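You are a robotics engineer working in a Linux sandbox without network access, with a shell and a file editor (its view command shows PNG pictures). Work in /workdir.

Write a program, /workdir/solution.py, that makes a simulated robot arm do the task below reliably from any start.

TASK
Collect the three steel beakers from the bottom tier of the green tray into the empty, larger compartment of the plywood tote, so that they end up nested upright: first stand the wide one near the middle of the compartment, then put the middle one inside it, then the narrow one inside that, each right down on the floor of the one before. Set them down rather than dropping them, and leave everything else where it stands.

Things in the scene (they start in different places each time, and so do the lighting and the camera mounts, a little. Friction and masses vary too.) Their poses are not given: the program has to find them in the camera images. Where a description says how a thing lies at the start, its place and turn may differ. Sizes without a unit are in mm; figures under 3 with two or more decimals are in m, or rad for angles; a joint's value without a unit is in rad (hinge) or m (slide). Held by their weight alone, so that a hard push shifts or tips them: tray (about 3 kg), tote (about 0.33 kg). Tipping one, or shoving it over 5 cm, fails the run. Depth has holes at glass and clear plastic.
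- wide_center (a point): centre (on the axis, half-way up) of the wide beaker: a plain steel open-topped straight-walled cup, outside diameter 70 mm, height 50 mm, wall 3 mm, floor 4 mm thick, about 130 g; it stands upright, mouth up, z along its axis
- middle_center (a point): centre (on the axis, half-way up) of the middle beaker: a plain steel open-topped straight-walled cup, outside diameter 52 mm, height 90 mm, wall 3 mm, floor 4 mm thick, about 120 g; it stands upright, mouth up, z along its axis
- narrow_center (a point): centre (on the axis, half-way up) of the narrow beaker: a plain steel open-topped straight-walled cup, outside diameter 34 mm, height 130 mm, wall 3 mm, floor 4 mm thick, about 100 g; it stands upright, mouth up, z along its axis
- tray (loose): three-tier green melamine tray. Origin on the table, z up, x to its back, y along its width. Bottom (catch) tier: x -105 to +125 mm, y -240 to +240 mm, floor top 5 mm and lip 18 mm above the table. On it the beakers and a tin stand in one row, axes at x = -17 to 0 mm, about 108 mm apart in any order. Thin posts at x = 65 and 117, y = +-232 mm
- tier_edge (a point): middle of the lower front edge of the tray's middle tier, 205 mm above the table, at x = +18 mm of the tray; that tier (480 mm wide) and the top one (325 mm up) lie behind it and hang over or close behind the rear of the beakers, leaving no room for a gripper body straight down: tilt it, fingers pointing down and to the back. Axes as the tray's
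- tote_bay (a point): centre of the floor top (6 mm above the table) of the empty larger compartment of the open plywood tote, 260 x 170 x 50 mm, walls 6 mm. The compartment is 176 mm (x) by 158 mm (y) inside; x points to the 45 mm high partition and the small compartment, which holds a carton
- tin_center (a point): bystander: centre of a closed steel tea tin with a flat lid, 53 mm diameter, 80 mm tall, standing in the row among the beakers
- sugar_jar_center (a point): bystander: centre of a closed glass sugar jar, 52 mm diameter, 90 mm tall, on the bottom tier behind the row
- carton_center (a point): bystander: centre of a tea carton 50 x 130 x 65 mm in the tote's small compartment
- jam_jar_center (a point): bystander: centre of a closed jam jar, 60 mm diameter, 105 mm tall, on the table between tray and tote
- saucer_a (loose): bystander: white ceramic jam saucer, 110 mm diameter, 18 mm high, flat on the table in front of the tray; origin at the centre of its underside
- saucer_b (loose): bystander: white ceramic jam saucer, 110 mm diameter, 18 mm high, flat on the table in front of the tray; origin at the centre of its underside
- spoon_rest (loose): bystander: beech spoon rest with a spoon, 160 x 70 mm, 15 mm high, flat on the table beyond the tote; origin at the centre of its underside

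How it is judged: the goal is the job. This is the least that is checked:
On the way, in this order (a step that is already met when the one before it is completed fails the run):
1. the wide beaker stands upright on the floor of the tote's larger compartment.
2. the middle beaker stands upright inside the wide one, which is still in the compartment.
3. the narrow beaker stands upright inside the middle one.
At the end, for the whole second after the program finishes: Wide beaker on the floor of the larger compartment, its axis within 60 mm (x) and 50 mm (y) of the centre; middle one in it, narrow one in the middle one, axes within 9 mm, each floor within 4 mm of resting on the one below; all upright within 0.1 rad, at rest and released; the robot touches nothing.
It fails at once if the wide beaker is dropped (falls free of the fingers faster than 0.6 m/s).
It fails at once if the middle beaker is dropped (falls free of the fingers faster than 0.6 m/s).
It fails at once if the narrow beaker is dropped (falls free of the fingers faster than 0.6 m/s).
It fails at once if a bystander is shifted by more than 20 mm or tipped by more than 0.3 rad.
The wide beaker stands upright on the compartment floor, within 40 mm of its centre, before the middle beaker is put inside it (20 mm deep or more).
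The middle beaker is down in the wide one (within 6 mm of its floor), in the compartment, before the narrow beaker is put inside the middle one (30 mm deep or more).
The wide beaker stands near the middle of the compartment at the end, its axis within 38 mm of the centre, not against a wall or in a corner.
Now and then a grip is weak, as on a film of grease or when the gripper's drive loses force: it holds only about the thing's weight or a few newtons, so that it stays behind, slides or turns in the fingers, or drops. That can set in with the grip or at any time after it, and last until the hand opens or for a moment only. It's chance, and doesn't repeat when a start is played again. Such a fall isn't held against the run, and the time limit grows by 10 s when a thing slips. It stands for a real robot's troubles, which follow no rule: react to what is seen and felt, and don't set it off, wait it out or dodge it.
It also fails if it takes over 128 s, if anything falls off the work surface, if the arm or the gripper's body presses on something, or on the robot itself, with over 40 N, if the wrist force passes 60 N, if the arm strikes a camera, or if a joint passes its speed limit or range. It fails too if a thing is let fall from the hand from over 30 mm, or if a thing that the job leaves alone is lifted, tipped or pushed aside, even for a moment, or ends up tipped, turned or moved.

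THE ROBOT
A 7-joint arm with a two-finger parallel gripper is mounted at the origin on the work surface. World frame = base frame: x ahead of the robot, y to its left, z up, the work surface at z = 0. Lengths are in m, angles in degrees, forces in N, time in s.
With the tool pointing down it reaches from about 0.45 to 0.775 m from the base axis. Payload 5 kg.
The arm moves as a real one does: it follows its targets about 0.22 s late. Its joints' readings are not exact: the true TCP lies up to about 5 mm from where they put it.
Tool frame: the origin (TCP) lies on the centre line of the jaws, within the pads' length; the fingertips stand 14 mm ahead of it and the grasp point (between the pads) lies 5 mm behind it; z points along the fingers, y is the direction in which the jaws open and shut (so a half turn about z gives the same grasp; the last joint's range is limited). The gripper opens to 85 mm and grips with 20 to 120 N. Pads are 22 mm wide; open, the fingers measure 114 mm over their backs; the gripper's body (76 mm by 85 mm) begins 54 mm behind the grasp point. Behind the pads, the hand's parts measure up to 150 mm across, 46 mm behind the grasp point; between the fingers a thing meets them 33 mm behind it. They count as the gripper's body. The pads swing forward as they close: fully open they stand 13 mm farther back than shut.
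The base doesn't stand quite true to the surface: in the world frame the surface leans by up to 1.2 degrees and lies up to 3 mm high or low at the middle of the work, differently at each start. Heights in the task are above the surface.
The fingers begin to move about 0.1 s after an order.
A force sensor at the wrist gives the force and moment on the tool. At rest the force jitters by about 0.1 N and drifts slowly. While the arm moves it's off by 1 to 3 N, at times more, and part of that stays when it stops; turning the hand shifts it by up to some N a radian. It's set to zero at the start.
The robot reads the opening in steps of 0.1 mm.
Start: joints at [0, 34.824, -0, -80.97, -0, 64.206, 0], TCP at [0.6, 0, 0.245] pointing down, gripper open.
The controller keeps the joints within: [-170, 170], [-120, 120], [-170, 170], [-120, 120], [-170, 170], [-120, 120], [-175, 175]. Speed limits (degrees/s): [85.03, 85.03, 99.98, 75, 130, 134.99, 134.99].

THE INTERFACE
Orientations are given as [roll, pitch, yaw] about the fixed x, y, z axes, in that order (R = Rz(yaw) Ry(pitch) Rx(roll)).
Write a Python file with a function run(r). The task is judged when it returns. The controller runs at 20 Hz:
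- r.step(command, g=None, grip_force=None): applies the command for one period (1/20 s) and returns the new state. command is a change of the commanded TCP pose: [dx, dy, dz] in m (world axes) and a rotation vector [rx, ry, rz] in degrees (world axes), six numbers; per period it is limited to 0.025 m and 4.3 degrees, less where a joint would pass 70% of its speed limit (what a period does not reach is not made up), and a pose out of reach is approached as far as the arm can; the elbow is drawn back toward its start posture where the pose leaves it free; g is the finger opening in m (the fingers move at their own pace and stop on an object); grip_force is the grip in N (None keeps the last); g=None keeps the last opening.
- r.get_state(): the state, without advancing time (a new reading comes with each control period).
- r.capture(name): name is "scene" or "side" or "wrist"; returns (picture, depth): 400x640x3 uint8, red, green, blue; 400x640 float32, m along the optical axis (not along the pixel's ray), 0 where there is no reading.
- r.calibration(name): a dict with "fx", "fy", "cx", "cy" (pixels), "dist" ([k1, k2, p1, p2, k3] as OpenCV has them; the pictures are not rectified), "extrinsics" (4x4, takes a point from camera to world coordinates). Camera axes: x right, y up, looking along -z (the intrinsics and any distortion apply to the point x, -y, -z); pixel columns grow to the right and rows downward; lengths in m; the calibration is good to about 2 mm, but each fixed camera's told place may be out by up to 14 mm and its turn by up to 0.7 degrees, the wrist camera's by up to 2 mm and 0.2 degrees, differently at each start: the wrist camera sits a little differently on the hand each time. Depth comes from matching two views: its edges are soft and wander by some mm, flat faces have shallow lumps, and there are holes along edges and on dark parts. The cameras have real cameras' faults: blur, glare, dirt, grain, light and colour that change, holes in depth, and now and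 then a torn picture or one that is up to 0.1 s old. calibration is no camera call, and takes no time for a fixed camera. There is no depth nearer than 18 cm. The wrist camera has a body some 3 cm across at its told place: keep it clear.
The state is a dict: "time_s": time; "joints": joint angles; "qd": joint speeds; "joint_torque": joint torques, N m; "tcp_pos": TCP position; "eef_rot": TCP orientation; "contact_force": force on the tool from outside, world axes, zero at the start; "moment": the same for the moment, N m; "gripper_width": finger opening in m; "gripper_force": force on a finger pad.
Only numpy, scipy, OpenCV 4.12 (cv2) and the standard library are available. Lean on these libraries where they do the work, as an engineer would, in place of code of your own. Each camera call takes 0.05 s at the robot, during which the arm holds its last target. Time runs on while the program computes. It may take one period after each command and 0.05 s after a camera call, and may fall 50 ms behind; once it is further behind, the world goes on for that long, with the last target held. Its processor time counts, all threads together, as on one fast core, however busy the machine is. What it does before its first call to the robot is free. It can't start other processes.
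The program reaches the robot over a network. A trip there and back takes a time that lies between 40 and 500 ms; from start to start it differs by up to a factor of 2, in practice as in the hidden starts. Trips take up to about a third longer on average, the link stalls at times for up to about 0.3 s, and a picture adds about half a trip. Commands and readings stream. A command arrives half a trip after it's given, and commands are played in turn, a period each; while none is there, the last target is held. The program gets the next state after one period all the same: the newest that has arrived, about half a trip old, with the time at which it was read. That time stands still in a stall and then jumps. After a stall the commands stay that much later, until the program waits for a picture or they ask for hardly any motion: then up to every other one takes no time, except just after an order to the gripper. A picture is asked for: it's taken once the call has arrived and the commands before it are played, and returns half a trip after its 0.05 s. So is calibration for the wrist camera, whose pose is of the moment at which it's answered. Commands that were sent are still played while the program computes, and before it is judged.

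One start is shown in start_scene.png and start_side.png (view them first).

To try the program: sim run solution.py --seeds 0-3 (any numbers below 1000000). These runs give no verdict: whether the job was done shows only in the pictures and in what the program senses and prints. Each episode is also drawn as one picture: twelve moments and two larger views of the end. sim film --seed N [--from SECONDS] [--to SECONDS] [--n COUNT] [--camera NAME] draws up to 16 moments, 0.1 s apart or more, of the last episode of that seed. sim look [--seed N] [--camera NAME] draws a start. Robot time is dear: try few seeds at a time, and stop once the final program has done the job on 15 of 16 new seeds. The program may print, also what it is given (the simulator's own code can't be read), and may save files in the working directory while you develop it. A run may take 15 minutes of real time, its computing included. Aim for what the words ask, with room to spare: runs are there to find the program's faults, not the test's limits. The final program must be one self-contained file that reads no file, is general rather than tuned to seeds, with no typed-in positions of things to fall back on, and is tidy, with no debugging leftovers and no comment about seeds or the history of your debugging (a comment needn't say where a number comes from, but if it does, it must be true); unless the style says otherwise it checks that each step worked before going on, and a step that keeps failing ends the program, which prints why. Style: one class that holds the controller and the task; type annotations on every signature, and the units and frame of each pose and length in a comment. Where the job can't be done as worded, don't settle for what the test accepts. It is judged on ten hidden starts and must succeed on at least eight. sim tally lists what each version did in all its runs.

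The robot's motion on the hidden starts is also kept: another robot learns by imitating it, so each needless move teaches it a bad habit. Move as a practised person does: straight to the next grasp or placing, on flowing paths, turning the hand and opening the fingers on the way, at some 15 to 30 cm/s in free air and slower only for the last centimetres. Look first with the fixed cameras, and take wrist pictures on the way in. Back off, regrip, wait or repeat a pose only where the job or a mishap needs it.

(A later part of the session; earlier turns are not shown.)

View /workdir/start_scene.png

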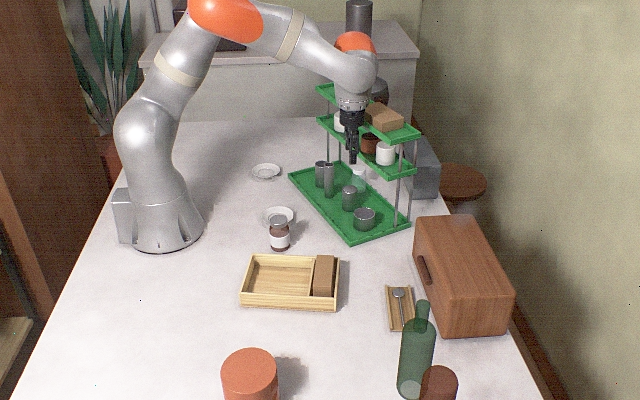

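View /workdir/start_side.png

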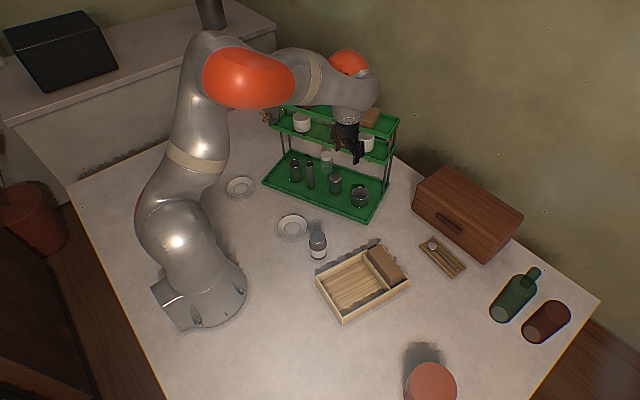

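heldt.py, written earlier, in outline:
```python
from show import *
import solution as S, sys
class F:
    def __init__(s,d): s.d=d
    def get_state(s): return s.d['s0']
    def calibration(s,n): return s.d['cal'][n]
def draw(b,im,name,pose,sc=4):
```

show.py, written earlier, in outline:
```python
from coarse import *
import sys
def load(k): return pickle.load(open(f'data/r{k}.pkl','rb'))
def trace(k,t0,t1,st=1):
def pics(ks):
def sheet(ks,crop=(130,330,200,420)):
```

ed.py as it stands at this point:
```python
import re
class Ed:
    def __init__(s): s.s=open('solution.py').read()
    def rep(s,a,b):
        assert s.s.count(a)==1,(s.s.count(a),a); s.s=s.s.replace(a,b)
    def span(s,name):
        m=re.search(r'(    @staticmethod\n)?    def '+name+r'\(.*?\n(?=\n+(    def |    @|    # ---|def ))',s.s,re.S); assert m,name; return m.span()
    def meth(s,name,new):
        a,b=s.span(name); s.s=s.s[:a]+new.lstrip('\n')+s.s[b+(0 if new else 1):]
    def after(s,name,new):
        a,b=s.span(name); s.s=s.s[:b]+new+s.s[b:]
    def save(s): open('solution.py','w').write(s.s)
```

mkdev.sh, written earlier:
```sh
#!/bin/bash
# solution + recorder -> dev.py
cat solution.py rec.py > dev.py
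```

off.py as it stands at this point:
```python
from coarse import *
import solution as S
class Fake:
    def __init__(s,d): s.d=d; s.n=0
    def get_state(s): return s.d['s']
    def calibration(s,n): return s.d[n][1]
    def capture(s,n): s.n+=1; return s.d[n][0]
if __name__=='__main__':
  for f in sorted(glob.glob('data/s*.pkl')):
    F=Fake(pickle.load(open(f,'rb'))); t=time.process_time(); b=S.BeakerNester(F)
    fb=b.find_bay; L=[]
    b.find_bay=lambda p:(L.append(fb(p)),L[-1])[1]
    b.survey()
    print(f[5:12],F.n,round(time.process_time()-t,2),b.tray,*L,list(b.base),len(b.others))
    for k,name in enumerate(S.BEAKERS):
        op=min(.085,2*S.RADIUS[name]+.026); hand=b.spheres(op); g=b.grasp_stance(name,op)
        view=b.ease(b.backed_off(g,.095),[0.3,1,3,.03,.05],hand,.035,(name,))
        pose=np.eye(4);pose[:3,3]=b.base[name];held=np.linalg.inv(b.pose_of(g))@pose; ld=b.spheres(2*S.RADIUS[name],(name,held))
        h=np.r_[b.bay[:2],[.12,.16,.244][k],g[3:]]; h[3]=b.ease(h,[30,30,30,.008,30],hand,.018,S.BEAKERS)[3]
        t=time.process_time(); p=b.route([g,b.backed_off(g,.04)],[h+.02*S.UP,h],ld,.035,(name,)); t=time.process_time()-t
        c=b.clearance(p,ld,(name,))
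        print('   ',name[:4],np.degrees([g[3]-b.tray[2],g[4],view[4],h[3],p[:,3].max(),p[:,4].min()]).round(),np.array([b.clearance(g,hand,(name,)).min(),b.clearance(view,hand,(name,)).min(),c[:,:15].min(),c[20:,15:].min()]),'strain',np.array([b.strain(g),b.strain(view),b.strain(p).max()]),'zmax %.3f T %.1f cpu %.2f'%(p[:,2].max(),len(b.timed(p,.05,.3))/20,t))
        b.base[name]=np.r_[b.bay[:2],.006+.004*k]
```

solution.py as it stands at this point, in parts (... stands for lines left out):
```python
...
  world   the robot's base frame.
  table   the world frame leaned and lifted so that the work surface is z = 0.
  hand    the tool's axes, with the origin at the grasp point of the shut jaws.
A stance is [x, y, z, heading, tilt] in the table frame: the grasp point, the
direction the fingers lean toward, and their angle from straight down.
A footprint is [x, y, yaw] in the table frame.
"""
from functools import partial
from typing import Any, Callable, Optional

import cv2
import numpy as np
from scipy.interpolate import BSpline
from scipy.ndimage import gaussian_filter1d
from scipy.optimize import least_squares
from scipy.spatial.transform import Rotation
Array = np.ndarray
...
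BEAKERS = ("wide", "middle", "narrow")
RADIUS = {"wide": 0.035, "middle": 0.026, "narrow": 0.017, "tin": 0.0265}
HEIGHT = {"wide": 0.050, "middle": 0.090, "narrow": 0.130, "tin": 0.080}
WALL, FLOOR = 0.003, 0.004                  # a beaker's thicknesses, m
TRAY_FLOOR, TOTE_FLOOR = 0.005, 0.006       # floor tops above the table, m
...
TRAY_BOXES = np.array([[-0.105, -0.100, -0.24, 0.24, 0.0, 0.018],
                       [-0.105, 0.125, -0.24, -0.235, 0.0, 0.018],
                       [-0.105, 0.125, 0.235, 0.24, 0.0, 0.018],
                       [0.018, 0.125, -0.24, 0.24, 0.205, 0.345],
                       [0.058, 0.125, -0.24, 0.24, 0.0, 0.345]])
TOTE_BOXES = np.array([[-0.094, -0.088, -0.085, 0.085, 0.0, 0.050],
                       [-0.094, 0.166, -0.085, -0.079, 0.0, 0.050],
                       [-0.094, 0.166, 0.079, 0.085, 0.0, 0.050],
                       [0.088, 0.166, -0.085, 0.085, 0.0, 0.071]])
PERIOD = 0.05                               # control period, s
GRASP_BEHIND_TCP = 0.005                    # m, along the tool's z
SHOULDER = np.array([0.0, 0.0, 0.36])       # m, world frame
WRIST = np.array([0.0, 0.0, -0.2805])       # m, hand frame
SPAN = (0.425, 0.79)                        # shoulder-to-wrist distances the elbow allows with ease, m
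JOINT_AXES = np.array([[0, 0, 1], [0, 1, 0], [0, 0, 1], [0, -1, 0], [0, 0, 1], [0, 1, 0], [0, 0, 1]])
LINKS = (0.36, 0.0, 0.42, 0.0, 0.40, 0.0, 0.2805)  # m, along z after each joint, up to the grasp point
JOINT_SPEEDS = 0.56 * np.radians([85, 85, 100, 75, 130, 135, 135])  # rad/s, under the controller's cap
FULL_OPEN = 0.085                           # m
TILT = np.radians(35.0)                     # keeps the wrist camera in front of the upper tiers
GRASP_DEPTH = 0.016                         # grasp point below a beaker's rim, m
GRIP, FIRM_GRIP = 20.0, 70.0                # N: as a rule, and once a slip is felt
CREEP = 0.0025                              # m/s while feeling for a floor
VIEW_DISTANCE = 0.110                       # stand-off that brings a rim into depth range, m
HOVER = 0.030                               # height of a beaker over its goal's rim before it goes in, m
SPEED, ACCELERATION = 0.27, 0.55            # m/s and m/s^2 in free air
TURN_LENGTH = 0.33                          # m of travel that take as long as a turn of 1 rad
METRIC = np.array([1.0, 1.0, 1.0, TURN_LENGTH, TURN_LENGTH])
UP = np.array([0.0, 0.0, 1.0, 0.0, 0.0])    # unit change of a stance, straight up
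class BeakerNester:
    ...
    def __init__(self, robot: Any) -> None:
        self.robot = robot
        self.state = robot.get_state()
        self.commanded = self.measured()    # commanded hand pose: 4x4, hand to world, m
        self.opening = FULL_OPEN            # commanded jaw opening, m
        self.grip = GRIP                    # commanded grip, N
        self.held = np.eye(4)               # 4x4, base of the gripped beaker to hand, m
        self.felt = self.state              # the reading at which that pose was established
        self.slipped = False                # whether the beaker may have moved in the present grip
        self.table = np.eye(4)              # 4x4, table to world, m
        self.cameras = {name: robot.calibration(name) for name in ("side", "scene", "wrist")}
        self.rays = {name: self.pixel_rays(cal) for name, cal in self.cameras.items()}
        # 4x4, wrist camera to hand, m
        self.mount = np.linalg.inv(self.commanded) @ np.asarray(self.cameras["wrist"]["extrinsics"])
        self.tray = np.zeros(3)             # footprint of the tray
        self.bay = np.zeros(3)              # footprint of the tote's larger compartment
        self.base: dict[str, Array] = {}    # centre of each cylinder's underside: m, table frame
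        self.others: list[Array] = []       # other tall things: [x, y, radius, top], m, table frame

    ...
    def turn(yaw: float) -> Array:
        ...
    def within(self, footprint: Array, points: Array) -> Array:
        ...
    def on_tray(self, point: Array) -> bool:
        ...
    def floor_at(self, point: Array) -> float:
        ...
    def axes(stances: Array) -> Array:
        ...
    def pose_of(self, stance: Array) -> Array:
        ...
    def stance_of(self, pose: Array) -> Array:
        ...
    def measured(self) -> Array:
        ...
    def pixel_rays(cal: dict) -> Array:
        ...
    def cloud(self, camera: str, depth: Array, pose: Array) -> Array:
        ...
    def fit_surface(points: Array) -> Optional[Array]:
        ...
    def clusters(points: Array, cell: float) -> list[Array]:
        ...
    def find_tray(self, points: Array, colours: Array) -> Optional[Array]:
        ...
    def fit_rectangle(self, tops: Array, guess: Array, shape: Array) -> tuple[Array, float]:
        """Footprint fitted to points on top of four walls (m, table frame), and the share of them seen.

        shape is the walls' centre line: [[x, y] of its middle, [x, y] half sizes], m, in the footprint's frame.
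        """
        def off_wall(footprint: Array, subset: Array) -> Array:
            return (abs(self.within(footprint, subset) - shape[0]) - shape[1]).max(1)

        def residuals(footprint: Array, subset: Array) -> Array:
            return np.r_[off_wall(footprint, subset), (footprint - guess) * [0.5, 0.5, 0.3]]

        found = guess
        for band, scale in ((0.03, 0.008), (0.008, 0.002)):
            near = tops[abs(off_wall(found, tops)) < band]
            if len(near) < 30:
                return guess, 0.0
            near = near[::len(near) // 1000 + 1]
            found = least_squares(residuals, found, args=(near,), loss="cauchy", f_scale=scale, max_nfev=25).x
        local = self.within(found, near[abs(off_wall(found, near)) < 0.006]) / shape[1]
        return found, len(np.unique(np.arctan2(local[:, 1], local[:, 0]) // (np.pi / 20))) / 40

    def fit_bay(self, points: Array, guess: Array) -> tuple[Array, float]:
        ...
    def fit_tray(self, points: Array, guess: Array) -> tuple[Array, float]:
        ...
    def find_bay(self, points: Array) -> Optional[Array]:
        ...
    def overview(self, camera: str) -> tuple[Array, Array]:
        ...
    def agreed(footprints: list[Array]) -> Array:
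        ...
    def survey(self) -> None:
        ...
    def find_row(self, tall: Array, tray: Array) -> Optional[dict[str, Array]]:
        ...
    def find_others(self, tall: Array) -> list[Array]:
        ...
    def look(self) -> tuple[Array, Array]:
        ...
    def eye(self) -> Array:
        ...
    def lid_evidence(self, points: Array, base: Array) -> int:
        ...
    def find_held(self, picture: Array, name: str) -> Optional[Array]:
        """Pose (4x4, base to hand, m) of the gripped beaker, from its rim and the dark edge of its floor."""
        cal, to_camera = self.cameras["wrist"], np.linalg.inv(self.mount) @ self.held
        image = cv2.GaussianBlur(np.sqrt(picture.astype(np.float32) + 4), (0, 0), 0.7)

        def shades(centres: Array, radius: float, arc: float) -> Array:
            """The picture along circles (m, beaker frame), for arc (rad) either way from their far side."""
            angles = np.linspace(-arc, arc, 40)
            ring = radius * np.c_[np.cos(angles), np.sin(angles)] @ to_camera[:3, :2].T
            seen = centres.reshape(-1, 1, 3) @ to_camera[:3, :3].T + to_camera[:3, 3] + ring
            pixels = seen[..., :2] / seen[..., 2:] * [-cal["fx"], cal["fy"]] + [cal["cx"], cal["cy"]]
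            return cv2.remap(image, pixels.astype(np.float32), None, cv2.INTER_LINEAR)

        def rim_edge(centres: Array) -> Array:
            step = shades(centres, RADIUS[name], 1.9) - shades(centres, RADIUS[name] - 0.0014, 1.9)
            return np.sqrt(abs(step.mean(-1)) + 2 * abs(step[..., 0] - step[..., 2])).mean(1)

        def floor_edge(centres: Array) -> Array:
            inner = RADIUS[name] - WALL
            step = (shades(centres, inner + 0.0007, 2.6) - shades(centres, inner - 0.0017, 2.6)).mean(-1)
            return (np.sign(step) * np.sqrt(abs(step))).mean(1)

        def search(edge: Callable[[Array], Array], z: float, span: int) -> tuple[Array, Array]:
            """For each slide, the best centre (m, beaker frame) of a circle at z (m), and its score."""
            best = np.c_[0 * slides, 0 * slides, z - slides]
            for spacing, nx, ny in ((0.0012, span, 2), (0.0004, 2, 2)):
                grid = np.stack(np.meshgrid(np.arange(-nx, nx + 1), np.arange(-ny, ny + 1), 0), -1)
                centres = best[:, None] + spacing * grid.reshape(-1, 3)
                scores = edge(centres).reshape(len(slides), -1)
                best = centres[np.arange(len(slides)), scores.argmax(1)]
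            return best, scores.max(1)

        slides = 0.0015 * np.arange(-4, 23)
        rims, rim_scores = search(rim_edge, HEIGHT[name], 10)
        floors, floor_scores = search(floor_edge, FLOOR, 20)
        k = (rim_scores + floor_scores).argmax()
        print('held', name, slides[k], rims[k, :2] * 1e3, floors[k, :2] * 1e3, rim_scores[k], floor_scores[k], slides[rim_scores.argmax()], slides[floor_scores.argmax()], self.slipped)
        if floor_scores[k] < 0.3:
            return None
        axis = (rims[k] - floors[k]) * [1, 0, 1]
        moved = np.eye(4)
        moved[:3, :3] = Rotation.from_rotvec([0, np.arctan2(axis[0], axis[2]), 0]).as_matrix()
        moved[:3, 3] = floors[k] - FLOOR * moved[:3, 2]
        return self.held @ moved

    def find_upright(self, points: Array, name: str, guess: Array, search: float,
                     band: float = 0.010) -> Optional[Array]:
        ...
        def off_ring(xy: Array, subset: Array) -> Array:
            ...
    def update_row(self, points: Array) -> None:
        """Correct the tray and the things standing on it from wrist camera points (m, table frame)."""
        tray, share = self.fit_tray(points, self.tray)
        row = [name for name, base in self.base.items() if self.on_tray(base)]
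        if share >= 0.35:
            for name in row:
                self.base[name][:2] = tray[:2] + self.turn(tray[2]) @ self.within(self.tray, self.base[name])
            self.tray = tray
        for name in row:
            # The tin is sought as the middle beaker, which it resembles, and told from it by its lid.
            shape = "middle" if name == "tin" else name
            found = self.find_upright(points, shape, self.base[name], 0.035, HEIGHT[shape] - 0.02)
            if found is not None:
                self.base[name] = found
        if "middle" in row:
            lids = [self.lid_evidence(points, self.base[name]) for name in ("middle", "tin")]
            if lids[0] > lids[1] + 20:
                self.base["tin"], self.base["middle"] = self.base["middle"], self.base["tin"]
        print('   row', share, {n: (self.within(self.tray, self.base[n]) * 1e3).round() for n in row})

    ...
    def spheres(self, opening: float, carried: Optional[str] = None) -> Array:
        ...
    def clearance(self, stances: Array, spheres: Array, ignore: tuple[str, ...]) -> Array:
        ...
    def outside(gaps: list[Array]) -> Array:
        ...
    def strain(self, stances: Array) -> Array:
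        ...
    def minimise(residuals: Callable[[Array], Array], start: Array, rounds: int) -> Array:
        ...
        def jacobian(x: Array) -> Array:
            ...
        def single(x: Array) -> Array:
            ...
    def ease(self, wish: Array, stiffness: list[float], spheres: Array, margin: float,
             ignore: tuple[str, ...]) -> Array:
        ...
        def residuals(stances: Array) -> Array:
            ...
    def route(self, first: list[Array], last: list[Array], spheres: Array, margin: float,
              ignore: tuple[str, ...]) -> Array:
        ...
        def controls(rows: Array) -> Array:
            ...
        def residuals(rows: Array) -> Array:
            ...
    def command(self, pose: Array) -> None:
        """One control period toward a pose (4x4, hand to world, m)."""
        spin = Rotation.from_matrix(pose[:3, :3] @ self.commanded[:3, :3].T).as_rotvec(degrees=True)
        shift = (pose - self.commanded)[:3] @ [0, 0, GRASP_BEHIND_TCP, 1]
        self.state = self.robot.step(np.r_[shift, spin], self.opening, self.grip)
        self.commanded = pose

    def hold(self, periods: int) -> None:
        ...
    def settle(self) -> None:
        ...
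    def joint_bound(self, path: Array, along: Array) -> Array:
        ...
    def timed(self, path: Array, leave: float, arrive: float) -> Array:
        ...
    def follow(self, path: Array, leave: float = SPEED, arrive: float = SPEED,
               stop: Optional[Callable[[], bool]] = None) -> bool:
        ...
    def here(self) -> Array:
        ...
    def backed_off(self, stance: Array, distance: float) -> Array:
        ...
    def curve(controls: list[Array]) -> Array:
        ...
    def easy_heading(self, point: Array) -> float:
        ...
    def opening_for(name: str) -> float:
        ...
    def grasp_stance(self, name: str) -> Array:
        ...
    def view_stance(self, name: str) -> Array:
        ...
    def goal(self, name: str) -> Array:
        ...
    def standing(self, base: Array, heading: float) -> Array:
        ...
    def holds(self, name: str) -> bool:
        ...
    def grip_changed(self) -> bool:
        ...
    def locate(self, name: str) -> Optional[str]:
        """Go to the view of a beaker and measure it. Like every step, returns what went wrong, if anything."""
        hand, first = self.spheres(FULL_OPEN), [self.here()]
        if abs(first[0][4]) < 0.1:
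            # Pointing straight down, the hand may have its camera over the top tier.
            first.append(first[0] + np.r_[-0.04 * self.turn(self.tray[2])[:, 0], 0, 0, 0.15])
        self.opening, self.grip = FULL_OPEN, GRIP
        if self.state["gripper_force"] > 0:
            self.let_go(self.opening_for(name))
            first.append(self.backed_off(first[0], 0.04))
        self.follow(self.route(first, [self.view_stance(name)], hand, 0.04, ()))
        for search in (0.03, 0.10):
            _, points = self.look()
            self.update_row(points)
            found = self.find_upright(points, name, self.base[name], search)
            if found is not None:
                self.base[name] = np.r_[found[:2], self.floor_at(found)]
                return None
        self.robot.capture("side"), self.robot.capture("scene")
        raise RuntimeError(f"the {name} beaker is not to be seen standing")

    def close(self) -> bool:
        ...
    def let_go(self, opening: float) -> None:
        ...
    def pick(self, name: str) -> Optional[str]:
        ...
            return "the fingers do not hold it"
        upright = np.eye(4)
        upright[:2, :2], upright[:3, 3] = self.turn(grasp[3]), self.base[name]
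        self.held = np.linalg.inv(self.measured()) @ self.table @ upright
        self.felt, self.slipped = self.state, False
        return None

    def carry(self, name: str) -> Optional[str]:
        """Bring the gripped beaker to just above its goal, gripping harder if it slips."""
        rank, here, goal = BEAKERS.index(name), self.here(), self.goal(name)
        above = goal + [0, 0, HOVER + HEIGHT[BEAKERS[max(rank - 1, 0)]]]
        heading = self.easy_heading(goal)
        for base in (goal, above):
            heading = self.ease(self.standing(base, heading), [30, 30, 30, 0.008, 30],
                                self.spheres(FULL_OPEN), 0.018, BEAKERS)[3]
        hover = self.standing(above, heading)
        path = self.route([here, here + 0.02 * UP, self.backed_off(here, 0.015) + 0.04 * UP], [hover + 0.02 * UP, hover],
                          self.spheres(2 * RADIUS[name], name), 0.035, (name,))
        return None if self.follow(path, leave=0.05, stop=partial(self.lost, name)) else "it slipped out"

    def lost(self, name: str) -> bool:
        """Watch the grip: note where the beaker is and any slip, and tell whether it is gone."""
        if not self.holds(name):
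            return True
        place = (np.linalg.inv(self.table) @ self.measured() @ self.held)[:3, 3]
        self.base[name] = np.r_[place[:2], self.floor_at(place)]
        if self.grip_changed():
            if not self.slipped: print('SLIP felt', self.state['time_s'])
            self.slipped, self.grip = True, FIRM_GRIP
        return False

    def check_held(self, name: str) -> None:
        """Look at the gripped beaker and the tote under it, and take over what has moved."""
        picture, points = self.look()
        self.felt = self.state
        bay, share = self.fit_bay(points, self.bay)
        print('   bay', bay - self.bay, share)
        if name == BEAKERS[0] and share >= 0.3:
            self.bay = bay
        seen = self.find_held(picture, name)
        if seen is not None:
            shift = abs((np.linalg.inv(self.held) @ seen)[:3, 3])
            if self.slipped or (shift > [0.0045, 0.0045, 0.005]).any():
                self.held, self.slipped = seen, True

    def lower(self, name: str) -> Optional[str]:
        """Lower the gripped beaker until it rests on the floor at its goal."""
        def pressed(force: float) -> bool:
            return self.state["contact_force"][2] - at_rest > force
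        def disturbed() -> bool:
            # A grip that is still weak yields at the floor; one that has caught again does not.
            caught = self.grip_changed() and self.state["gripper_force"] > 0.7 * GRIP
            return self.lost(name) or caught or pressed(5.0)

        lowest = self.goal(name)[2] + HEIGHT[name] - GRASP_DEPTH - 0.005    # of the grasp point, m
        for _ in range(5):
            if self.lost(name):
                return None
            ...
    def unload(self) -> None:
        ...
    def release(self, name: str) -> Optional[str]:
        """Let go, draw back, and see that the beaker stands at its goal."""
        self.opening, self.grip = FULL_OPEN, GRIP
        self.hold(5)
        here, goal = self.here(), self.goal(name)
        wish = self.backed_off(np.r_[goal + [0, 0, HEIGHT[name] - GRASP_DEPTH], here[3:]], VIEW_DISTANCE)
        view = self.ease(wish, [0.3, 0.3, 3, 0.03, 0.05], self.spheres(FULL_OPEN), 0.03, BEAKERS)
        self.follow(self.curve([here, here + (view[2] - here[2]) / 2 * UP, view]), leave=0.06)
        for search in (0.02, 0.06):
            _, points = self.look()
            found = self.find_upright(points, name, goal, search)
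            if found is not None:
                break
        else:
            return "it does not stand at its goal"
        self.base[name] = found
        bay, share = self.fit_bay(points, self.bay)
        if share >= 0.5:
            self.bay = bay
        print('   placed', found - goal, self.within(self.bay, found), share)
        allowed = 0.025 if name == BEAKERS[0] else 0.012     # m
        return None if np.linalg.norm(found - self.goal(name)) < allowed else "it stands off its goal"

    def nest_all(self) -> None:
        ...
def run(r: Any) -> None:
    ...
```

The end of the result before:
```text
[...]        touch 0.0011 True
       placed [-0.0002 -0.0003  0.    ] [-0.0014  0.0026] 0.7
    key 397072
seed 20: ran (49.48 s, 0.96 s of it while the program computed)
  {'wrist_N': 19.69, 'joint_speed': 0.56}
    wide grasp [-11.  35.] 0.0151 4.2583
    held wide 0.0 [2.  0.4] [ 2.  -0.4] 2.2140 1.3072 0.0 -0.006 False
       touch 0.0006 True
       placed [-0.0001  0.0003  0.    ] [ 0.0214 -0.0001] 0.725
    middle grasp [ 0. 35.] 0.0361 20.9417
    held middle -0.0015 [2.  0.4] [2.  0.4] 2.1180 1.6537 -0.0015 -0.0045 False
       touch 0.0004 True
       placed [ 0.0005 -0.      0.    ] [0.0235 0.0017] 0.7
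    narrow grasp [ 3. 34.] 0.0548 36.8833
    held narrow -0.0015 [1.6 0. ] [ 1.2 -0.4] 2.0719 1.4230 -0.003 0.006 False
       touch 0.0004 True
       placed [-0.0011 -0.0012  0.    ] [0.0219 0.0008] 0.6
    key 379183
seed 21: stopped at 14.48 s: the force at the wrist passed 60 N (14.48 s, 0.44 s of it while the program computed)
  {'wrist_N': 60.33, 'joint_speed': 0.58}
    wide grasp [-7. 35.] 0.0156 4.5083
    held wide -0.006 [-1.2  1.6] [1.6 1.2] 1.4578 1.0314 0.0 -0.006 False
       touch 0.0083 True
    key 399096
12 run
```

```bash
cd /workdir; grep -A9 'seed 20' o1.txt | grep bay; python3 -c "
from heldt import *
for k in [399096,413867,372815,388473,377835]: grips(k)
ims=[]
for k,b,im,name,h in cases([399096,379183]):
    if name=='wide':
        d=load(k);dp=[p[1][1] for p in d['pics'] if p[0]=='wrist'][1]
        cal=dict(d['cal']['wrist']);cal['extrinsics']=np.linalg.inv(b.table)@b.measured()@b.mount;c=b.measured()[:2,3]
        ims.append(np.hstack([im[...,::-1],cv2.resize(top((im,dp),cal,c[0]-.15,c[0]+.25,c[1]-.2,c[1]+.2,.002),(800,400),interpolation=0)]))
cv2.imwrite('a.png',np.vstack(ims))
" | cut -c1-400
```

View /workdir/a.png

```text
       bay [ 0.0079  0.0101 -0.0018] 0.325
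399096 6.5s z33 w70.5 f1.0 F2 | 6.5s z33 w68.4 f24.5 F9 | 7.1s z33 w68.4 f23.3 F0 | 14.2s z47 w68.4 f24.8 F13
413867 6.5s z38 w69.5 f16.8 F22 | 6.5s z38 w69.3 f19.6 F13 | 7.2s z38 w69.3 f20.3 F9 | 7.2s z38 w69.2 f22.4 F1 | 7.3s z39 w69.2 f23.0 F-2 | 12.3s z116 w68.2 f29.6 F-3 | 12.4s z116 w68.4 f24.6 F-2 | 12.4s z116 w68.4 f20.5 F-2 | 12.5s z116 w68.5 f18.9 F-2 | 17.5s z40 w68.5 f18.3 F-2
413867 24.6s z76 w52.0 f20.2 F7 | 24.7s z76 w52.0 f20.7 F9 | 30.0s z83 w52.0 f21.2 F1 | 30.0s z83 w52.0 f21.8 F8 | 30.1s z82 w52.0 f22.3 F16 | 30.2s z82 w52.0 f23.0 F26 | 30.3s z82 w52.0 f23.8 F36 | 30.4s z82 w52.0 f24.5 F47
413867 37.9s z118 w32.9 f22.2 F5 | 45.4s z126 w32.9 f22.7 F12 | 45.6s z126 w32.9 f23.4 F20
372815 5.7s z42 w69.8 f19.3 F14 | 5.7s z42 w69.8 f20.3 F12 | 6.2s z42 w69.8 f22.1 F4 | 6.2s z43 w69.7 f23.1 F-2 | 11.0s z43 w69.7 f23.7 F5 | 11.3s z43 w70.3 f8.9 F-1
372815 18.8s z79 w51.8 f22.5 F18 | 18.9s z79 w51.8 f20.7 F7 | 25.7s z87 w51.8 f21.2 F2 | 25.9s z87 w51.8 f21.7 F10
372815 33.7s z118 w37.8 f0.4 F0 | 33.7s z118 w34.4 f22.1 F5 | 33.9s z118 w34.4 f21.1 F1 | 34.0s z117 w34.7 f10.1 F1 | 34.0s z117 w34.7 f8.6 F1 | 34.3s z117 w34.7 f7.6 F-1 | 34.4s z118 w33.5 f1.1 F-0 | 34.4s z119 w32.4 f9.2 F-1 | 34.5s z124 w31.2 f74.7 F-2 | 42.4s z137 w31.2 f75.4 F5 | 42.5s z137 w31.2 f76.1 F12 | 42.6s z137 w31.2 f76.8 F18 | 42.7s z137 w31.2 f77.6 F26 | 42.8s z137 w31.8 f46.1 F3
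388473 5.6s z37 w70.5 f1.1 F1 | 5.7s z37 w69.5 f19.8 F11 | 6.0s z37 w69.5 f20.3 F17 | 6.2s z37 w69.3 f22.8 F-1 | 11.6s z39 w69.3 f23.4 F2 | 11.8s z39 w69.3 f23.9 F8 | 11.9s z39 w69.3 f24.5 F15 | 12.1s z39 w69.8 f8.5 F-1
388473 19.9s z76 w52.5 f1.3 F2 | 20.0s z76 w51.4 f21.3 F7 | 27.0s z83 w51.4 f21.9 F10 | 27.2s z83 w52.0 f6.7 F-1
388473 35.7s z115 w36.5 f0.9 F1 | 35.8s z115 w34.2 f21.8 F8 | 36.4s z115 w34.2 f21.2 F-2 | 37.9s z231 w32.7 f25.2 F-2 | 38.3s z244 w31.6 f73.3 F-1 | 43.5s z128 w31.6 f73.8 F5 | 43.6s z128 w31.6 f74.6 F13 | 43.7s z128 w31.6 f75.4 F21 | 43.8s z128 w31.6 f76.2 F30 | 44.0s z128 w33.0 f15.9 F-2
377835 5.8s z40 w68.8 f21.1 F10 | 6.3s z40 w68.8 f22.1 F2 | 6.4s z40 w68.7 f22.9 F-2 | 13.2s z37 w68.7 f23.5 F7 | 13.5s z37 w69.3 f7.2 F-1
377835 22.6s z80 w52.2 f21.0 F16 | 24.2s z225 w51.1 f13.1 F1 | 24.3s z229 w50.2 f28.1 F-0 | 24.6s z242 w49.2 f78.3 F-2 | 31.5s z84 w49.2 f79.3 F8 | 31.6s z84 w49.2 f80.0 F15 | 31.7s z84 w49.2 f80.7 F24 | 31.8s z84 w49.2 f81.6 F32 | 31.9s z84 w49.2 f81.0 F23 | 31.9s z84 w49.2 f79.9 F13 | 31.9s z84 w49.9 f49.3 F0
377835 40.7s z122 w32.5 f23.7 F5 | 48.6s z125 w32.5 f24.3 F13
```

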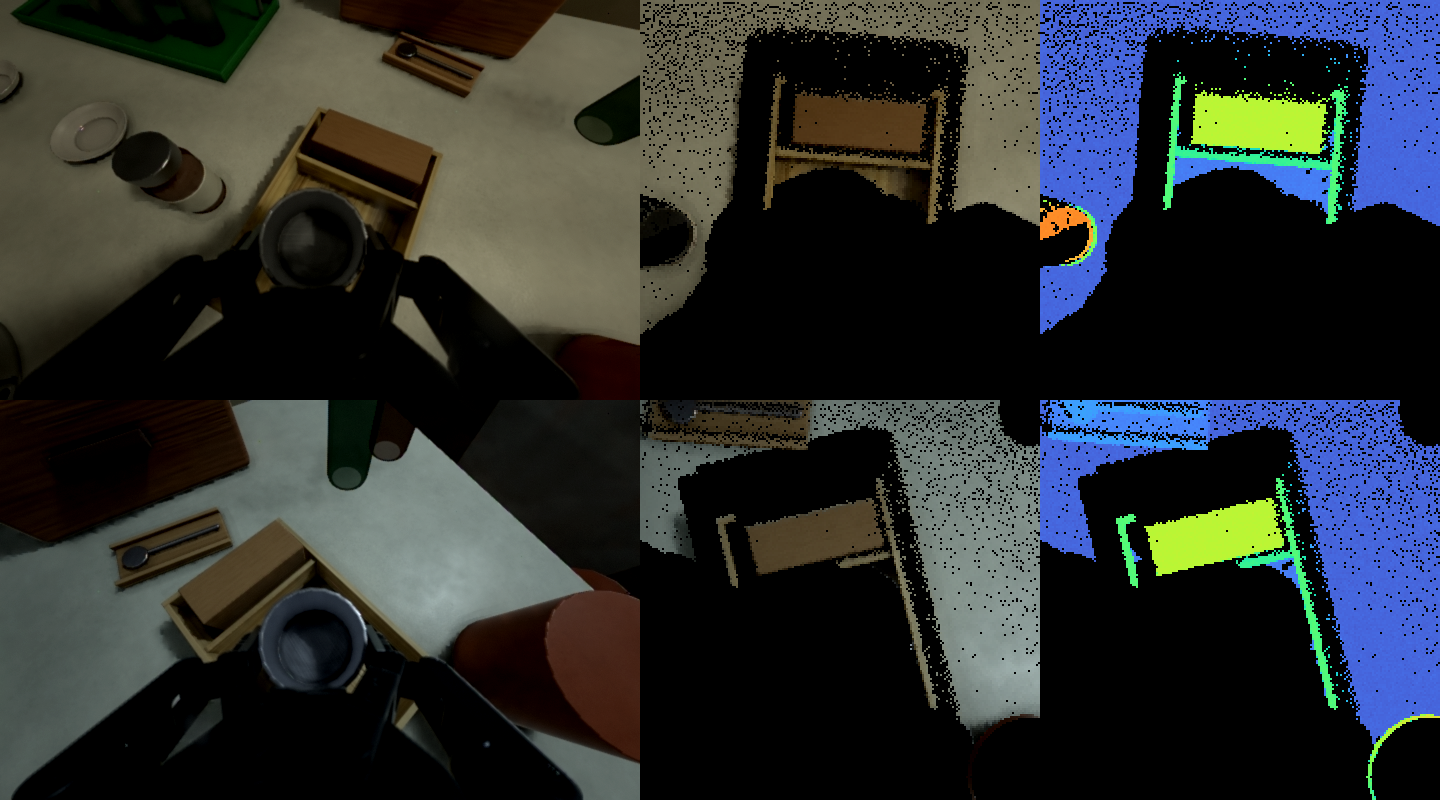

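```bash
cd /workdir; python3 -c "
from show import *
d=load(413867);z=d['s0']['tcp_pos'][2]
for c,g,s in d['log']:
    z+=c[2]
    if 29.2<s['time_s']<30.8: print('%.2f cmd %.2f z %.2f F %.1f g %.0f f %.0f'%(s['time_s'],z*1e3,s['tcp_pos'][2]*1e3,s['contact_force'][2],g*1e3,s['gripper_force']))
for f in glob.glob('data/r*.pkl'):
    d=pickle.load(open(f,'rb'));print('%.2f'%np.median([b['time_s']-a['time_s'] for n,_,a,b,i in d['pics']]),end=' ')
"
```

```text
29.21 cmd 83.14 z 101.45 F -1.9 g 0 f 21
29.23 cmd 82.97 z 100.34 F -2.1 g 0 f 21
29.27 cmd 82.85 z 97.31 F -2.3 g 0 f 21
29.37 cmd 82.72 z 92.71 F -2.3 g 0 f 21
29.42 cmd 82.60 z 90.68 F -2.2 g 0 f 21
29.46 cmd 82.47 z 89.22 F -1.9 g 0 f 21
29.52 cmd 82.35 z 87.50 F -1.7 g 0 f 21
29.57 cmd 82.22 z 86.32 F -1.6 g 0 f 21
29.62 cmd 82.10 z 85.38 F -1.8 g 0 f 21
29.64 cmd 81.97 z 84.99 F -1.9 g 0 f 21
29.69 cmd 81.85 z 84.33 F -1.6 g 0 f 21
29.76 cmd 81.72 z 83.70 F -1.4 g 0 f 21
29.81 cmd 81.60 z 83.36 F -1.6 g 0 f 21
29.86 cmd 81.47 z 83.10 F -1.5 g 0 f 21
29.91 cmd 81.35 z 82.89 F -1.6 g 0 f 21
29.95 cmd 81.22 z 82.74 F -1.3 g 0 f 21
29.99 cmd 81.16 z 82.61 F 1.2 g 0 f 21
30.04 cmd 82.91 z 82.53 F 8.2 g 0 f 22
30.11 cmd 82.91 z 82.46 F 15.9 g 85 f 22
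30.15 cmd 82.91 z 82.41 F 20.5 g 85 f 23
30.20 cmd 82.91 z 82.36 F 25.6 g 85 f 23
30.25 cmd 82.91 z 82.31 F 31.2 g 85 f 23
30.31 cmd 82.91 z 82.26 F 36.5 g 85 f 24
30.37 cmd 83.28 z 82.20 F 43.1 g 85 f 24
30.39 cmd 84.28 z 82.18 F 44.2 g 85 f 24
30.42 cmd 86.37 z 82.16 F 47.1 g 85 f 25
30.47 cmd 89.72 z 82.20 F 43.6 g 85 f 24
30.54 cmd 94.30 z 82.34 F -1.1 g 85 f 0
30.59 cmd 100.03 z 82.33 F -0.4 g 85 f 0
30.67 cmd 106.89 z 82.56 F -0.3 g 85 f 0
30.69 cmd 114.89 z 82.63 F -0.5 g 85 f 0
30.77 cmd 123.88 z 82.78 F -0.3 g 85 f 0
0.59 0.49 0.62 0.40 0.47 0.44 0.55 0.62 0.62 0.37 0.62 0.43 0.40 0.49 0.47 0.64 0.51 0.46 0.50 0.49 0.48 0.64
```

```bash
cd /workdir; python3 - <<'E'
from ed import *
e=Ed()
e.rep("CREEP = 0.0025                              # m/s while feeling for a floor",
"CREEP = 0.0014                              # m/s while feeling for a floor: the arm is stiff and late\nDOUBT, SLIP_DOUBT = 0.0025, 0.005           # in the height of a beaker over a floor, m: as a rule, after a slip")
e.rep("slides = 0.0015 * np.arange(-4, 23)","slides = 0.0015 * np.arange(23)      # m, down the beaker's axis")
e.rep('''            return (abs(self.within(footprint, subset) - shape[0]) - shape[1]).max(1)
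''','''            gaps = abs(self.within(footprint, subset) - shape[0]) - shape[1]
            return np.where(abs(gaps[:, 0]) < abs(gaps[:, 1]), gaps[:, 0], gaps[:, 1])
''')
e.rep('''        found = guess
        for band''','''        found, tops = guess, tops[(abs(self.within(guess, tops) - shape[0]) < shape[1] + 0.035).all(1)]
        for band''')
e.rep("(footprint - guess) * [0.5, 0.5, 0.3]","(footprint - guess) * 0.3")
e.rep('''        self.slipped = False                #''','''        self.loads: deque = deque([0.0], 15)  # the latest upward forces on the tool, N
        self.slipped = False                #''')
e.rep('''        self.cameras = {''','''        # The joints' errors vary with the arm's posture, so the tote keeps the table frame as seen from there.
        self.table_at_tote: Optional[Array] = None
        self.cameras = {''')
e.rep("from functools","from collections import deque\nfrom functools")
e.rep('''        self.commanded = pose
''','''        self.commanded = pose
        self.loads.append(self.state["contact_force"][2])
''')
e.meth('locate','''
    def pressed(self, force: float) -> bool:
        """Whether the upward force on the tool has just risen by force (N)."""
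        return self.loads[-1] - np.median(self.loads) > force

    def go_to_view(self, name: str) -> None:
        """Take the empty hand to the view of a beaker, opening it on the way."""
        first = [self.here()]
        if abs(first[0][4]) < 0.1:
            # Pointing straight down, the hand may have its camera over the top tier.
            first.append(first[0] + np.r_[-0.04 * self.turn(self.tray[2])[:, 0], 0, 0, 0.15])
        if self.state["gripper_force"] > 0.5 and self.holds(name):
            self.let_go(self.opening_for(name))
            self.follow(self.curve([first[0], self.backed_off(first[0], 0.02) + 0.03 * UP]), leave=0.05)
            first = [self.here()]
        self.opening, self.grip = FULL_OPEN, GRIP
        self.follow(self.route(first, [self.view_stance(name)], self.spheres(FULL_OPEN), 0.04, ()))

    def locate(self, name: str) -> None:
        """Measure a standing beaker from its view, following it there if it is not where expected."""
        aimed = np.full(3, np.inf)
        for search in (0.03, 0.08, 0.25, 0.25):
            if np.linalg.norm(self.base[name] - aimed) > 0.05:
                aimed = self.base[name].copy()
                self.go_to_view(name)
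            _, points = self.look()
            self.update_row(points)
            found = self.find_upright(points, name, self.base[name], search)
            if found is not None:
                self.base[name] = np.r_[found[:2], self.floor_at(found)]
                if np.linalg.norm(found - aimed) <= 0.05:
                    return
        raise RuntimeError(f"the {name} beaker is not to be seen standing upright")
''')
e.meth('carry','''
    def carry(self, name: str) -> Optional[str]:
        """Bring the gripped beaker nearly down at its goal, or over it if there is cause to look first."""
        if self.table_at_tote is not None:
            self.table = self.table_at_tote
        rank, here, goal = BEAKERS.index(name), self.here(), self.goal(name)
        above = goal + [0, 0, HOVER + HEIGHT[BEAKERS[max(rank - 1, 0)]]]
        heading = self.easy_heading(goal)
        for base in (goal, above):
            heading = self.ease(self.standing(base, heading), [30, 30, 30, 0.008, 30],
                                self.spheres(FULL_OPEN), 0.018, BEAKERS)[3]
        hover = self.standing(above, heading)
        path = self.route([here, here + 0.02 * UP, self.backed_off(here, 0.015) + 0.04 * UP],
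                          [hover + 0.025 * UP, hover], self.spheres(2 * RADIUS[name], name), 0.035, (name,))
        if rank:
            path = np.vstack([path, np.linspace(hover, self.standing(goal, heading) + DOUBT * UP, 80)[1:]])

        def over_goal() -> bool:
            return np.linalg.norm(self.here()[:2] - hover[:2]) < 0.001

        def halt() -> bool:
            return self.lost(name) or (over_goal() and (self.slipped or self.pressed(6.0)))

        self.follow(path, leave=0.05, arrive=0.015 if rank else SPEED, stop=halt)
        return None if self.holds(name) or over_goal() else "it slipped out of the fingers"
''')
e.meth('check_held','''
    def check_held(self, name: str) -> None:
        """Look at the tote and, after a slip, at how the beaker now sits in the fingers."""
        self.hold(4 * self.slipped)
        self.felt = self.state
        picture, points = self.look()
        bay, share = self.fit_bay(points, self.bay)
        if name == BEAKERS[0] and share >= 0.25:
            self.bay = bay
        seen = self.find_held(picture, name) if self.slipped and self.holds(name) else None
        if seen is not None:
            self.held = seen
''')
e.meth('lower','''
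    def lower(self, name: str) -> None:
        """Lower the gripped beaker until it rests on the floor at its goal, or has left the fingers."""
        def gap() -> float:
            """Height (m) of the beaker over its goal."""
            return self.held_base()[2] - self.goal(name)[2]

        def touches() -> bool:
            return self.pressed(2.2 if gap() < 2 * DOUBT else 4.0)

        def halt() -> bool:
            # A grip that is still weak yields at the floor; one that has caught again does not.
            caught = self.grip_changed() and self.state["gripper_force"] > 0.7 * GRIP
            return self.lost(name) or caught or self.pressed(6.0)

        lowest = self.goal(name)[2] + HEIGHT[name] - GRASP_DEPTH - 0.003    # of the grasp point, m
        for _ in range(6):
            if self.lost(name):
                return
            arrived = self.here()[2] < self.standing(self.goal(name), 0.0)[2] + DOUBT + 0.001
            if not arrived and not touches():
                self.check_held(name)
                here = self.here()
                near = self.standing(self.goal(name), here[3]) + (SLIP_DOUBT if self.slipped else DOUBT) * UP
                height = max(here[2] - near[2], 0.0)
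                path = self.curve([here] + [near + share * height * UP for share in (0.95, 0.75, 0.0)])
                arrived = self.follow(path, arrive=0.015, stop=halt)
            while arrived and self.here()[2] > lowest and not (touches() or self.lost(name)):
                self.command(self.pose_of(self.here() - CREEP * PERIOD * UP))
            print('   touch', gap(), touches())
            if touches():
                on_rim = gap() > 0.035
                self.unload()
                if not on_rim:
                    return
                self.follow(self.curve([self.here(), self.here() + HOVER * UP]))
                self.slipped = True
            elif arrived:
                return
        raise RuntimeError(f"the {name} beaker does not come down on the floor at its goal")
''')
e.meth('lost','''
    def held_base(self) -> Array:
        """Base of the gripped beaker: m, table frame."""
        return (np.linalg.inv(self.table) @ self.measured() @ self.held)[:3, 3]

    def lost(self, name: str) -> bool:
        """Watch the grip: track the beaker, grip harder if it slips, and tell whether it is gone."""
        if not self.holds(name):
            return True
        place = self.held_base()
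        self.base[name] = np.r_[place[:2], self.floor_at(place)]
        if self.grip_changed() and not self.slipped:
            print(f"{name} beaker: a slip is felt, gripping harder")
            self.slipped, self.grip = True, FIRM_GRIP
        return False
''')
e.rep('''        self.opening, self.grip = FULL_OPEN, GRIP
        self.hold(5)
        here, goal''','''        self.let_go(FULL_OPEN)
        here, goal''')
e.rep('''        self.base[name] = found
        bay, share''','''        self.base[name], self.table_at_tote = found, self.table
        bay, share''')
e.rep("from functools import partial\n","")
e.meth('nest_all','''
    def nest(self, name: str) -> Optional[str]:
        """One try at bringing a beaker to its goal; returns what went wrong, if anything."""
        self.locate(name)
        trouble = self.pick(name) or self.carry(name)
        if trouble:
            return trouble
        self.lower(name)
        return self.release(name)

    def nest_all(self) -> None:
        """Do the job; raises RuntimeError with the reason if a step keeps failing."""
        self.survey()
        for name in BEAKERS:
            for _ in range(4):
                trouble = self.nest(name)
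                if trouble is None:
                    break
                print(f"{name} beaker: {trouble}")
            else:
                raise RuntimeError(f"the {name} beaker keeps failing: {trouble}")
        print("the three beakers stand nested in the tote")
''')
e.save()
E
cat > go.sh <<'E'
./mkdev.sh; sim run ${2:-dev.py} --seeds $1 > o.txt; cat o.txt >> all.txt
grep -vE 'drawn|  rim |   row|   bay|printed' o.txt | sed -E 's/([0-9]\.[0-9]{4})[0-9]+/\1/g; s/peaks.*: \{/{/; s/ of it while.*//; s/the three beakers.*/OK/; s/ +/ /g' | tr '\n' '|' | sed 's/|seed/\nseed/g'; echo
E
python3 -c "
from off import *
for f in sorted(glob.glob('data/s*.pkl')):
    F=Fake(pickle.load(open(f,'rb'))); b=S.BeakerNester(F); fr=b.find_bay;L=[]
    b.find_bay=lambda *a:(L.append(fr(*a)),L[-1])[1]
    b.survey(); print(f[6:12],*L)
"; bash go.sh 20-27
```

```text
364269 [ 0.428 -0.328 -0.086] [ 0.434 -0.335 -0.097]
366761 [ 0.471 -0.364 -0.055] [ 0.45  -0.374 -0.046]
372815 [ 0.494 -0.224 -0.197] [ 0.51  -0.239 -0.221]
377213 [ 0.459 -0.446 -0.25 ] [ 0.469 -0.451 -0.263]
379725 [ 0.412 -0.399  0.185] [ 0.404 -0.394  0.204]
381888 [ 0.449 -0.31  -0.099] [ 0.459 -0.298 -0.32 ]
388473 [ 0.406 -0.359  0.112] [ 0.4   -0.346  0.12 ]
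392040 [ 0.338 -0.403  0.182] [ 0.338 -0.411  0.173]
394663 [ 0.441 -0.333 -0.041] [ 0.433 -0.319 -0.32 ]
397955 [ 0.414 -0.368 -0.231] [ 0.418 -0.375 -0.236]
398573 [ 0.414 -0.391  0.165] [ 0.428 -0.403  0.165]
399936 [ 0.449 -0.332  0.023] [ 0.441 -0.334  0.041]
404447 [ 0.451 -0.402  0.054] [ 0.457 -0.392  0.059]
409062 [ 0.41  -0.336 -0.151] [ 0.405 -0.334 -0.144]
413867 [ 0.371 -0.252  0.165] None
426434 [ 0.452 -0.347 -0.008] [ 0.48  -0.339 -0.012]
seed 20: ran (57.92 s, 0.78 s| {'wrist_N': 19.77, 'joint_speed': 0.56}| wide grasp [-11. 35.] 0.0151 4.2583| touch 0.0007 True| placed [-0.0002 0.0001 0. ] [ 0.0009 -0.0002] 0.75| middle grasp [ 0. 35.] 0.0361 21.55| touch -0.0002 True| placed [0.0001 0.0001 0. ] [0.0027 0.0012] 0.725| narrow grasp [ 3. 34.] 0.0551 37.1833| narrow beaker: a slip is felt, gripping harder| held narrow 0.033 [4.4 0.8] [4.4 1.2] 1.5737 1.3731 0.015 0.033 True| touch -0.0080 True| placed [-0.0026 0.0001 0. ] [-0.0004 0.0024] 0.675| OK| key 379183
seed 21: ran (50.92 s, 0.58 s| {'wrist_N': 24.87, 'joint_speed': 0.59}| wide grasp [-7. 35.] 0.0156 4.4917| touch 0.0005 True| placed [-0.0003 -0.0003 0. ] [-0.0004 0.0016] 0.7| middle grasp [25. 35.] 0.0130 21.7667| touch -3.7765e-05 True| placed [-0.0005 -0.0004 0. ] [-0.0012 0.0012] 0.675| narrow grasp [ 0. 35.] 0.0603 37.6| touch -0.0004 True| placed [-0.0004 -0.0008 0. ] [-0.001 -0. ] 0.675| OK| key 399096
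seed 22: ran (50.46 s, 0.87 s| {'wrist_N': 13.22, 'joint_speed': 0.57}| wide grasp [ 0. 35.] 0.0229 3.6167| wide beaker: a slip is felt, gripping harder| touch 0.0811 False| held wide 0.0045 [1.2 0. ] [-0.4 0.4] 1.8125 1.4835 0.006 0.0015 True| touch 0.0744 False| held wide 0.0 [ 0.4 -0.4] [0.4 0. ] 1.8138 1.4607 0.0015 0.0 True| touch 0.0010 True| placed [-0.0018 -0.0013 0. ] [-0.0016 0.0017] 0.7| middle grasp [ 0. 35.] 0.0171 20.6667| touch -0.0001 True| placed [-0. -0.0006 0. ] [-0.0018 0.0011] 0.7| narrow grasp [ 0. 35.] 0.0479 33.7583| narrow beaker: a slip is felt, gripping harder| held narrow 0.0165 [4. 0.4] [3.2 0.4] 1.7337 1.4470 0.0165 0.0180 True| touch -0.0037 True| placed [-0.0028 -0.0012 0. ] [-0.0049 -0.0002] 0.7| OK| key 398061
seed 23: ran (52.04 s, 0.68 s| {'wrist_N': 28.05, 'joint_speed': 0.61}| wide grasp [-24. 36.] 0.0086 4.7417| touch 0.0021 True| placed [-0.0004 -0.0002 0. ] [-0.0015 0.0024] 0.725| middle grasp [-8. 35.] 0.0156 22.9417| touch -0.0002 True| placed [-0.0002 -0.0004 0. ] [-0.0017 0.0011] 0.725| narrow grasp [ 0. 35.] 0.0228 39.0667| touch 0.0001 True| placed [-0.0002 -0.0005 0. ] [-0.0025 0.0012] 0.7| OK| key 375992
seed 24: ran (53.01 s, 0.76 s| {'wrist_N': 18.27, 'joint_speed': 0.58}| wide grasp [ 0. 35.] 0.0229 3.875| wide beaker: a slip is felt, gripping harder| wide beaker: it slipped out of the fingers| wide grasp [ 0. 35.] 0.0229 8.25| touch 0.0007 True| placed [0.0009 0.0013 0. ] [0.0014 0.0034] 0.65| middle grasp [ 0. 35.] 0.0246 24.0083| touch -0.0001 True| placed [0.0005 0.0012 0. ] [0.0014 0.0042] 0.65| narrow grasp [ 0. 35.] 0.0285 39.65| touch -0.0005 True| placed [-0.0006 0.0002 0. ] [0.0011 0.0044] 0.65| OK| key 382659
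seed 25: ran (44.03 s, 0.57 s| {'wrist_N': 25.95, 'joint_speed': 0.58}| wide grasp [ 9. 35.] 0.0155 4.1833| touch 0.0025 True| placed [-0.0006 0.0009 0. ] [-0.0004 0.0022] 0.7| middle grasp [-29. 36.] 0.0142 18.5167| touch -0.0001 True| placed [-0.0002 0.0011 0. ] [-0.0005 0.0032] 0.7| narrow grasp [ 0. 35.] 0.0568 32.45| touch -0.0004 True| placed [-0.0009 -0.0001 0. ] [-0.0017 0.0032] 0.675| OK| key 401614
seed 26: stopped at 4.65 s: the force at the wrist passed 60 N (4.65 s, 0.42 s| {'wrist_N': 63.32, 'joint_speed': 0.54}| wide grasp [-1. 34.] 0.0170 3.35| key 395326
seed 27: ran (46.46 s, 0.75 s| {'wrist_N': 17.91, 'joint_speed': 0.57}| wide grasp [19. 35.] 0.0138 3.6083| touch 0.0013 True| placed [-0.0011 -0.0016 0. ] [-0.0003 -0.0009] 0.725| middle grasp [ 0. 35.] 0.0443 19.85| touch -0.0008 True| placed [-0.0003 -0.0015 0. ] [-0.0011 -0.0008] 0.725| narrow grasp [ 4. 33.] 0.0492 34.9417| touch -8.4654e-05 True| placed [-0.0012 -0.0017 0. ] [-0.0024 -0.002 ] 0.7| OK| key 389885|8 run|
```

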